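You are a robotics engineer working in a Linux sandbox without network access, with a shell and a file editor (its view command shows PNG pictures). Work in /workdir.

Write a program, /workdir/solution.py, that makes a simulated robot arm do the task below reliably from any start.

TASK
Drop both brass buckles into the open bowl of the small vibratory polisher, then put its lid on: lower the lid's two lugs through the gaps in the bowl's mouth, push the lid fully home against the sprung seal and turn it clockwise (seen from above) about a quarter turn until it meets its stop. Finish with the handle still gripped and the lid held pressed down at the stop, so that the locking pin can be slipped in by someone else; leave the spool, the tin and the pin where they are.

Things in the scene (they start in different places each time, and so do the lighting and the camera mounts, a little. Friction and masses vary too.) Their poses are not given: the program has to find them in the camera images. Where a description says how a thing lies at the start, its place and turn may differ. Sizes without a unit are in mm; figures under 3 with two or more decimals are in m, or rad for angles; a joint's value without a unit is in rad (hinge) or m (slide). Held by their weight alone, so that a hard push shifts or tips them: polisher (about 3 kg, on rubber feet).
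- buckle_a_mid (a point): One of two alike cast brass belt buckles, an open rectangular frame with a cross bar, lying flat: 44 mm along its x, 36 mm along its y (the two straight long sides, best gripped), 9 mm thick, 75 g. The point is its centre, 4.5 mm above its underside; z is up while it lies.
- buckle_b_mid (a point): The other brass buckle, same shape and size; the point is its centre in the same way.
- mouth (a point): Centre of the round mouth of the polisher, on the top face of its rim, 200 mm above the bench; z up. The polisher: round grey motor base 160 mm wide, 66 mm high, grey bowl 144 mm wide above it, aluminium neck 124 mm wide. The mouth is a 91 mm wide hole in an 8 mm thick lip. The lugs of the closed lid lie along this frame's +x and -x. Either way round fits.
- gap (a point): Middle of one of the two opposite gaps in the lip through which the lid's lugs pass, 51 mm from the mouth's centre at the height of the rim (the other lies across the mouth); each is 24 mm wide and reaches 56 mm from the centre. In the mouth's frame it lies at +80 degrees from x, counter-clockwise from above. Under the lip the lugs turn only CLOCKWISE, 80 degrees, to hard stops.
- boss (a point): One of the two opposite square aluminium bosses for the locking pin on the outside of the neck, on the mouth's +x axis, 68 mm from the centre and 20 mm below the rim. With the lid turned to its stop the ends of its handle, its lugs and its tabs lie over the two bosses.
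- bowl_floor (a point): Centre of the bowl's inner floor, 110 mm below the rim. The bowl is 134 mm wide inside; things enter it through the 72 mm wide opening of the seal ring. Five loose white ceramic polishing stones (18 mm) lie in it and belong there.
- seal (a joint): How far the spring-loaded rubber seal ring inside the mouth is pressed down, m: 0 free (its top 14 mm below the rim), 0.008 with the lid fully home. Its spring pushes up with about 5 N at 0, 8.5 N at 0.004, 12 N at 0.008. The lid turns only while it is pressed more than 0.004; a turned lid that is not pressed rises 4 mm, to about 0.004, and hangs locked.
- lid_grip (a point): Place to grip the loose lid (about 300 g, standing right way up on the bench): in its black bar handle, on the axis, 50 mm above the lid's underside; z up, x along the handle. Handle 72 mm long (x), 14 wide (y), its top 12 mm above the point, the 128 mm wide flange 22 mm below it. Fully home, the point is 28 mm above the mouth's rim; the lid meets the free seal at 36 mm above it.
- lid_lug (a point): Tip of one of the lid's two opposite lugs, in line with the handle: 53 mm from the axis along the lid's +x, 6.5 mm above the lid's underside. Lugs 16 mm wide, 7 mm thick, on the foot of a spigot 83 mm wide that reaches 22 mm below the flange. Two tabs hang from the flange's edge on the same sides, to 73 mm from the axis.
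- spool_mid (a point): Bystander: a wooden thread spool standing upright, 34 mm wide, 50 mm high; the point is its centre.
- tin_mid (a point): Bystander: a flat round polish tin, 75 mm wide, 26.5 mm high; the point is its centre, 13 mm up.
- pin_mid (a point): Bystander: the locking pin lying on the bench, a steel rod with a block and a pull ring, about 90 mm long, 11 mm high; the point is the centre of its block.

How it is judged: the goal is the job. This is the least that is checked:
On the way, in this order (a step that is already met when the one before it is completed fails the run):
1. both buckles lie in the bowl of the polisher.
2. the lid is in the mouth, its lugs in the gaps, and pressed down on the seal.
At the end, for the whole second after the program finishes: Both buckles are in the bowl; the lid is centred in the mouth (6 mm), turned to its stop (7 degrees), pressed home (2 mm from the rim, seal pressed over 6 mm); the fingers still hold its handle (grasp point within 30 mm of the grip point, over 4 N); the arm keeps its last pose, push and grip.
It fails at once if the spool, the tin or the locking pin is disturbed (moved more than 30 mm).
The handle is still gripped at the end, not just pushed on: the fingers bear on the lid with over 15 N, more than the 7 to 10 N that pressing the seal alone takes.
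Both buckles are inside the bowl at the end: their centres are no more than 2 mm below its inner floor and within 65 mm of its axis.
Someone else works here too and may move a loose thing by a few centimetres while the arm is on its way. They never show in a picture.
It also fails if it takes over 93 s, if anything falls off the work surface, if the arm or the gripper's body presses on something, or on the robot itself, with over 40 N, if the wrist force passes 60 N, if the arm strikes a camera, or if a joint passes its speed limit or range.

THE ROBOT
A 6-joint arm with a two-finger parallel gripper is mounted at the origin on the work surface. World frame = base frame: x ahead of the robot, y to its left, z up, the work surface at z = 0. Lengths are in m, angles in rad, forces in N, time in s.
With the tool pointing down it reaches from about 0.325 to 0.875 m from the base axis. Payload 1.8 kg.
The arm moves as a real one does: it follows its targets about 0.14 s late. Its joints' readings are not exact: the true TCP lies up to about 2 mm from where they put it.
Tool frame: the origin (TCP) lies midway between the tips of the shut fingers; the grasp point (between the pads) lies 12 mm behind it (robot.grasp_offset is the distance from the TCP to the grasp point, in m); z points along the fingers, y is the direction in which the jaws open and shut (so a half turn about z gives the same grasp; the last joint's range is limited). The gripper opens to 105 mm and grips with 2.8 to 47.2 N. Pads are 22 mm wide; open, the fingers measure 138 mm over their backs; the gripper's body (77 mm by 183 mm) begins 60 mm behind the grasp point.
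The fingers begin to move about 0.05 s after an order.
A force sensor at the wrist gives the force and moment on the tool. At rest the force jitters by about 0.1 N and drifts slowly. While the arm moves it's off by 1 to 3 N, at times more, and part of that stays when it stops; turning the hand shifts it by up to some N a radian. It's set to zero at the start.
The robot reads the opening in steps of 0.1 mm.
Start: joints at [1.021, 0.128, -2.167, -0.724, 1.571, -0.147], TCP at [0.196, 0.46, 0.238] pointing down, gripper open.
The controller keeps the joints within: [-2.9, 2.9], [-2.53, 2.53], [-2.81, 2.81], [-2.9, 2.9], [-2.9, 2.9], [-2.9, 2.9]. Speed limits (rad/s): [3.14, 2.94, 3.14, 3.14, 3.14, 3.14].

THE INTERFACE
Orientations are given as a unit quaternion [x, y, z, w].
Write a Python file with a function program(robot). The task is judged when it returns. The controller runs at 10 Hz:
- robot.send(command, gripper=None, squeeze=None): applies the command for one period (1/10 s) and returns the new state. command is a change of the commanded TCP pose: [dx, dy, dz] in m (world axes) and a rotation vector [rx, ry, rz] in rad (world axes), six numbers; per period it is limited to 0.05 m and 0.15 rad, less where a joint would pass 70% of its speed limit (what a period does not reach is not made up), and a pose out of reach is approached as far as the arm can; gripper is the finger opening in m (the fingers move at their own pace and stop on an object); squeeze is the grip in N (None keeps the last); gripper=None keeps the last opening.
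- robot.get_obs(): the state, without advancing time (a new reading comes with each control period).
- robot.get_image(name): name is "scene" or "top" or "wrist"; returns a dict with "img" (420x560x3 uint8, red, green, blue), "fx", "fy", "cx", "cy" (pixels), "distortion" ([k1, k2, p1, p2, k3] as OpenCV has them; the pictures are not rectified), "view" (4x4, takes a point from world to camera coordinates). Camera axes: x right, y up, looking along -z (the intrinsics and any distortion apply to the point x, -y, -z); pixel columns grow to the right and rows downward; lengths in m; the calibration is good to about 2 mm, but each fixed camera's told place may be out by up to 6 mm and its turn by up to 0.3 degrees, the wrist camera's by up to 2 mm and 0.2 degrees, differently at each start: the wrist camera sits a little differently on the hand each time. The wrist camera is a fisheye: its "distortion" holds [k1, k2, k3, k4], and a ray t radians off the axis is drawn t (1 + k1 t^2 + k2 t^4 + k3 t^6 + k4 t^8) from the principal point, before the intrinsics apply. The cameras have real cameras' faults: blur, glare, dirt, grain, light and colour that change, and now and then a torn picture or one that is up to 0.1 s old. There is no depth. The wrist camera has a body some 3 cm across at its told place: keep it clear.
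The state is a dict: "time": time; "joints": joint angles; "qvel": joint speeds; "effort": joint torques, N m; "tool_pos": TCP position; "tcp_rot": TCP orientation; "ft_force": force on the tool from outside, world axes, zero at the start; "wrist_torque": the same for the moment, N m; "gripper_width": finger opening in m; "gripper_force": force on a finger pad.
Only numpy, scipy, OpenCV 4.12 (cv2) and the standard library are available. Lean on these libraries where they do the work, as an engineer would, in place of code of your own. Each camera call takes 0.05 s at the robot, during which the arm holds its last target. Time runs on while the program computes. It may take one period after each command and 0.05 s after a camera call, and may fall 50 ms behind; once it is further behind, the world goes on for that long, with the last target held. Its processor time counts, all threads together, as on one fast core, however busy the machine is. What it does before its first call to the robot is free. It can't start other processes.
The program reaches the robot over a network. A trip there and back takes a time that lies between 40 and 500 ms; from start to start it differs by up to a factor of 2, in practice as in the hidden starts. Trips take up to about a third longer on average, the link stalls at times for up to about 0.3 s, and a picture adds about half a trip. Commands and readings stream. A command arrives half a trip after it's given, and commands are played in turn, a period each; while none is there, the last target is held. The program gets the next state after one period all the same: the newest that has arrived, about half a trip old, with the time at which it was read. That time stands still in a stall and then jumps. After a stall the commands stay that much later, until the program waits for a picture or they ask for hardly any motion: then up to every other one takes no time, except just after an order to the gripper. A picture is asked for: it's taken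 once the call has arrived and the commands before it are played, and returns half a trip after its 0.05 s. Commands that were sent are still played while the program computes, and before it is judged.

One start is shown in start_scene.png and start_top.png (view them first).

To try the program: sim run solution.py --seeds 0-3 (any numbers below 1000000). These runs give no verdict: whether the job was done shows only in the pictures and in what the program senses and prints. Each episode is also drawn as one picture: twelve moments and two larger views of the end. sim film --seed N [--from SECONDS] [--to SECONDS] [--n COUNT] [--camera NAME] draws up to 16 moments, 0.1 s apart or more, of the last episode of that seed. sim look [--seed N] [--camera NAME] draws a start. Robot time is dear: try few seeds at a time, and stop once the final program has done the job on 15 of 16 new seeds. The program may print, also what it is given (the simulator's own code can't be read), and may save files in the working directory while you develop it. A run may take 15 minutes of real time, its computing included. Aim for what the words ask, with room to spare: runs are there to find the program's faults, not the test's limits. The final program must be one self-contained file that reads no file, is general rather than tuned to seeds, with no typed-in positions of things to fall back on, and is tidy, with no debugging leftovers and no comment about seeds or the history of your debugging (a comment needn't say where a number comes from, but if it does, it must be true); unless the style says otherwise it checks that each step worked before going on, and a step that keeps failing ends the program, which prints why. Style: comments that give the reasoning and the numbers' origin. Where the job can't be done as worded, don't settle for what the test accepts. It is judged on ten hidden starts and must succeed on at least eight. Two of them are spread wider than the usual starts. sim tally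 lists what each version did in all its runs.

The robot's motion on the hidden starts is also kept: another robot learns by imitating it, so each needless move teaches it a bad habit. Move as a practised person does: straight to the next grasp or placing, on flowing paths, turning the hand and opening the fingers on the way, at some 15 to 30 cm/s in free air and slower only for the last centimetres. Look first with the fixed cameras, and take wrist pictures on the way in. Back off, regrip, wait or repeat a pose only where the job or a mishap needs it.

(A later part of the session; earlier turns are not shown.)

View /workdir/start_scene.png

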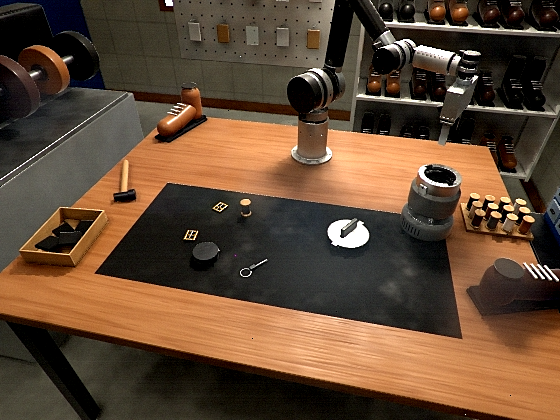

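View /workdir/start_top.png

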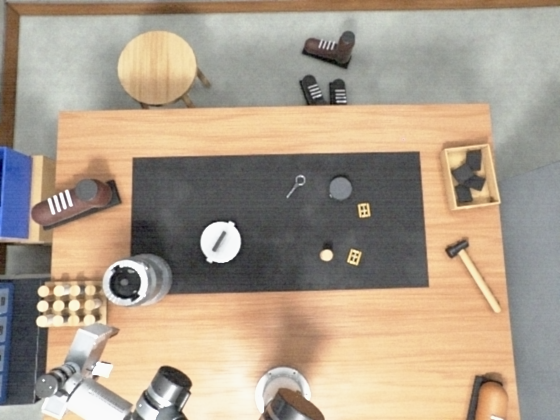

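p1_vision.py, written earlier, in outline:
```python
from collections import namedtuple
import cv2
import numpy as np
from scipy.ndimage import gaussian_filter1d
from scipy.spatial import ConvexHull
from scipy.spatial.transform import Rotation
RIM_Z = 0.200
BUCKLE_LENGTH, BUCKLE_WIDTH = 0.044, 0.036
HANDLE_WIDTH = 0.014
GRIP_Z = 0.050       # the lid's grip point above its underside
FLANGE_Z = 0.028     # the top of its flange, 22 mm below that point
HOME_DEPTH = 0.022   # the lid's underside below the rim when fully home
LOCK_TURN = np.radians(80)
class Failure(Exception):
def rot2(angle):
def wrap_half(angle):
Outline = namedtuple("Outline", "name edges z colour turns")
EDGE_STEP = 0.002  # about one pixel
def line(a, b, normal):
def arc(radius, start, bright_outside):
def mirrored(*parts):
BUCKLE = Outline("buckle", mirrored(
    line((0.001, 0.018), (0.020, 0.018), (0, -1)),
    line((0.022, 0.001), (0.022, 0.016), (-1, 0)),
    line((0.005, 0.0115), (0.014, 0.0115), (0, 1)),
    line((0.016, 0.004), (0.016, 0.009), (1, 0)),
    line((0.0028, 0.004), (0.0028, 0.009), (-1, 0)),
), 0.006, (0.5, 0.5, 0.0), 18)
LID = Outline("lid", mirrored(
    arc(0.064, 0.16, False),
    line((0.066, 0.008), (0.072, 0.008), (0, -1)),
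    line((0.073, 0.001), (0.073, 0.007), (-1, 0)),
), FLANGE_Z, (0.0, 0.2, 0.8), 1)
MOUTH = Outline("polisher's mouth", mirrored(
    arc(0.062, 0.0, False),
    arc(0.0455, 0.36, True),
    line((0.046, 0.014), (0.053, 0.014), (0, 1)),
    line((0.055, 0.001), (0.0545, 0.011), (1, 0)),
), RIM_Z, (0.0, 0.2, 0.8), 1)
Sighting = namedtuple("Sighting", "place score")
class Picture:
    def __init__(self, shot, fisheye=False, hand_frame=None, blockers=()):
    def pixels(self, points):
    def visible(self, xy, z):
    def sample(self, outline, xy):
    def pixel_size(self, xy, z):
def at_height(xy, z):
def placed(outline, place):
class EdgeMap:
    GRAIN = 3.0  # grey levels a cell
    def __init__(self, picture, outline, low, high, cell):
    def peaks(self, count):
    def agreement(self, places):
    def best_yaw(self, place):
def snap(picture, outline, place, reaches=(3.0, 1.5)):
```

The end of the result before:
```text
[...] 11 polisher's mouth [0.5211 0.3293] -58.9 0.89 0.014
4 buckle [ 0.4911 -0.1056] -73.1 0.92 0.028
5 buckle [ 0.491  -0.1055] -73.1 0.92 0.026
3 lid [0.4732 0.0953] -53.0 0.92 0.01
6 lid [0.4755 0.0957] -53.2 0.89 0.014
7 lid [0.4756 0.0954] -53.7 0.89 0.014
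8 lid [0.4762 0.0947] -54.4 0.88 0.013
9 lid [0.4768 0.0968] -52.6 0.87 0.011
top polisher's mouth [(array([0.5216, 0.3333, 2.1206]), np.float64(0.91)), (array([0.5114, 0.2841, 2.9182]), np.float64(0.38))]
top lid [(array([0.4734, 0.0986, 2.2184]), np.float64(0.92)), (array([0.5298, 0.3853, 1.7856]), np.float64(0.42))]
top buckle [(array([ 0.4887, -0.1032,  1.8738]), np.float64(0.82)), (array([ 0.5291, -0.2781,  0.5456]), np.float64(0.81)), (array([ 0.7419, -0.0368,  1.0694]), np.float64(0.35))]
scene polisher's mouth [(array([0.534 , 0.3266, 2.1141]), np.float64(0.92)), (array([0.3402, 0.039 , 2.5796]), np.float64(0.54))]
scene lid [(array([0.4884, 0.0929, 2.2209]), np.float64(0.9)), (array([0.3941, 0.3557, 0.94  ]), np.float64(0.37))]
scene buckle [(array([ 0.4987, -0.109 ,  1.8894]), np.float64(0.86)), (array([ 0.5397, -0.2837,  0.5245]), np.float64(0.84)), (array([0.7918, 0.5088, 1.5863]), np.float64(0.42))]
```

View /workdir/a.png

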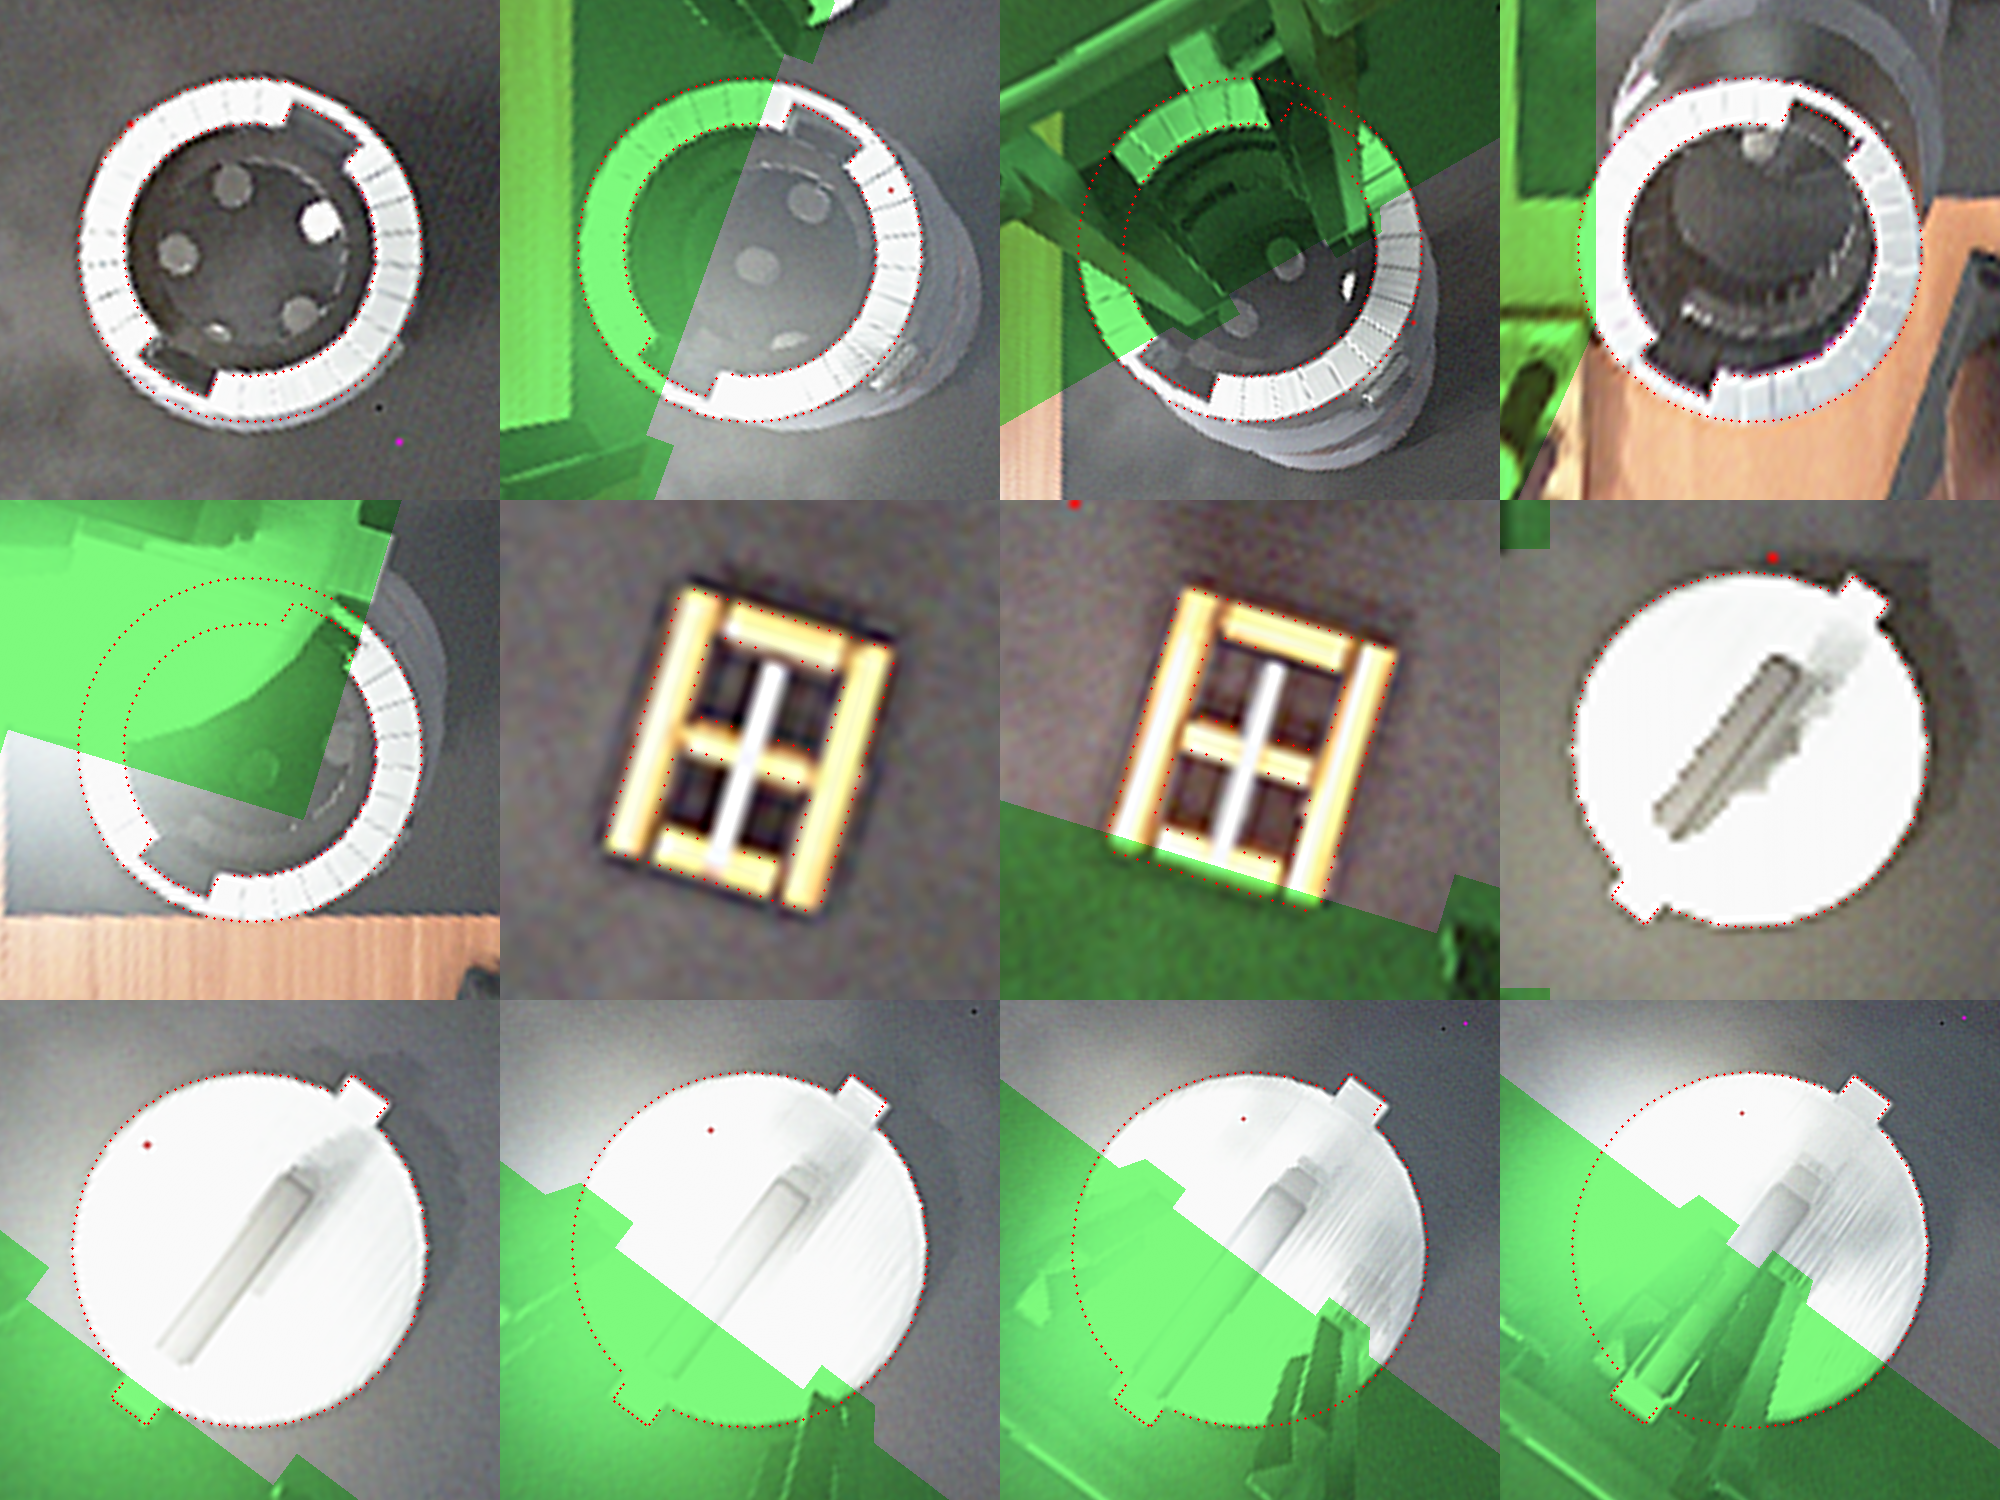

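```bash
cd /workdir; python3 -c "
from p1_vision import *
import pickle
D=pickle.load(open('d/w1.pkl','rb'))
q=np.array([o['joints'] for _,o in D]);p=np.array([o['tool_pos'] for _,o in D])
r=p[:,0]*np.cos(q[:,0])+p[:,1]*np.sin(q[:,0]);print(-p[:,0]*np.sin(q[:,0])+p[:,1]*np.cos(q[:,0]))
a,b=q[:,1],q[:,1]-q[:,2];e=b+q[:,3]-np.pi/2
n=len(a);Z=0*a
A=np.r_[np.c_[np.sin(a),np.sin(b),np.cos(e),Z,-np.sin(e)],np.c_[np.cos(a),np.cos(b),-np.sin(e),Z+1,-np.cos(e)]]
s=np.linalg.lstsq(A,np.r_[r,p[:,2]],rcond=None);print(s[:2])
D=pickle.load(open('d/p0.pkl','rb'));o=D['obs'];T=[]
u=np.array([np.cos(1.021),np.sin(1.021),0]);v=np.array([-u[1],u[0],0])
for n in('scene','top'):
  P=Picture(D[n]);im=cv2.resize(D[n]['img'][...,::-1],None,fx=5,fy=5,interpolation=cv2.INTER_CUBIC)
  for h in (0,.07,.11,.15,.2,.25,.3):
   for back in ((0,) if h<.2 else (0,.05,.1,.15,.2,.25)):
    x=P.pixels(o['tool_pos']+[0,0,h]-u*back)*5+2;cv2.circle(im,tuple(x.astype(int)),3,(0,0,255),-1)
    if back==0:cv2.putText(im,str(h),tuple(x.astype(int)),0,.7,(0,255,0),2)
  T.append(im[0:800,1600:2600] if n=='scene' else im[1300:2100,100:1100])
cv2.imwrite('a.png',np.hstack(T))
"
```

View /workdir/a.png

```text
[0.07310123 0.07310198 0.07310219 0.07310128 0.07310112 0.07309916
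 0.07310095 0.07310019 0.07309888 0.07310319 0.07310085 0.07310181
 0.07310264]
(array([0.39367, 0.32117, 0.20375, 0.27699, 0.21618]), array([5.53381558e-22]))
```

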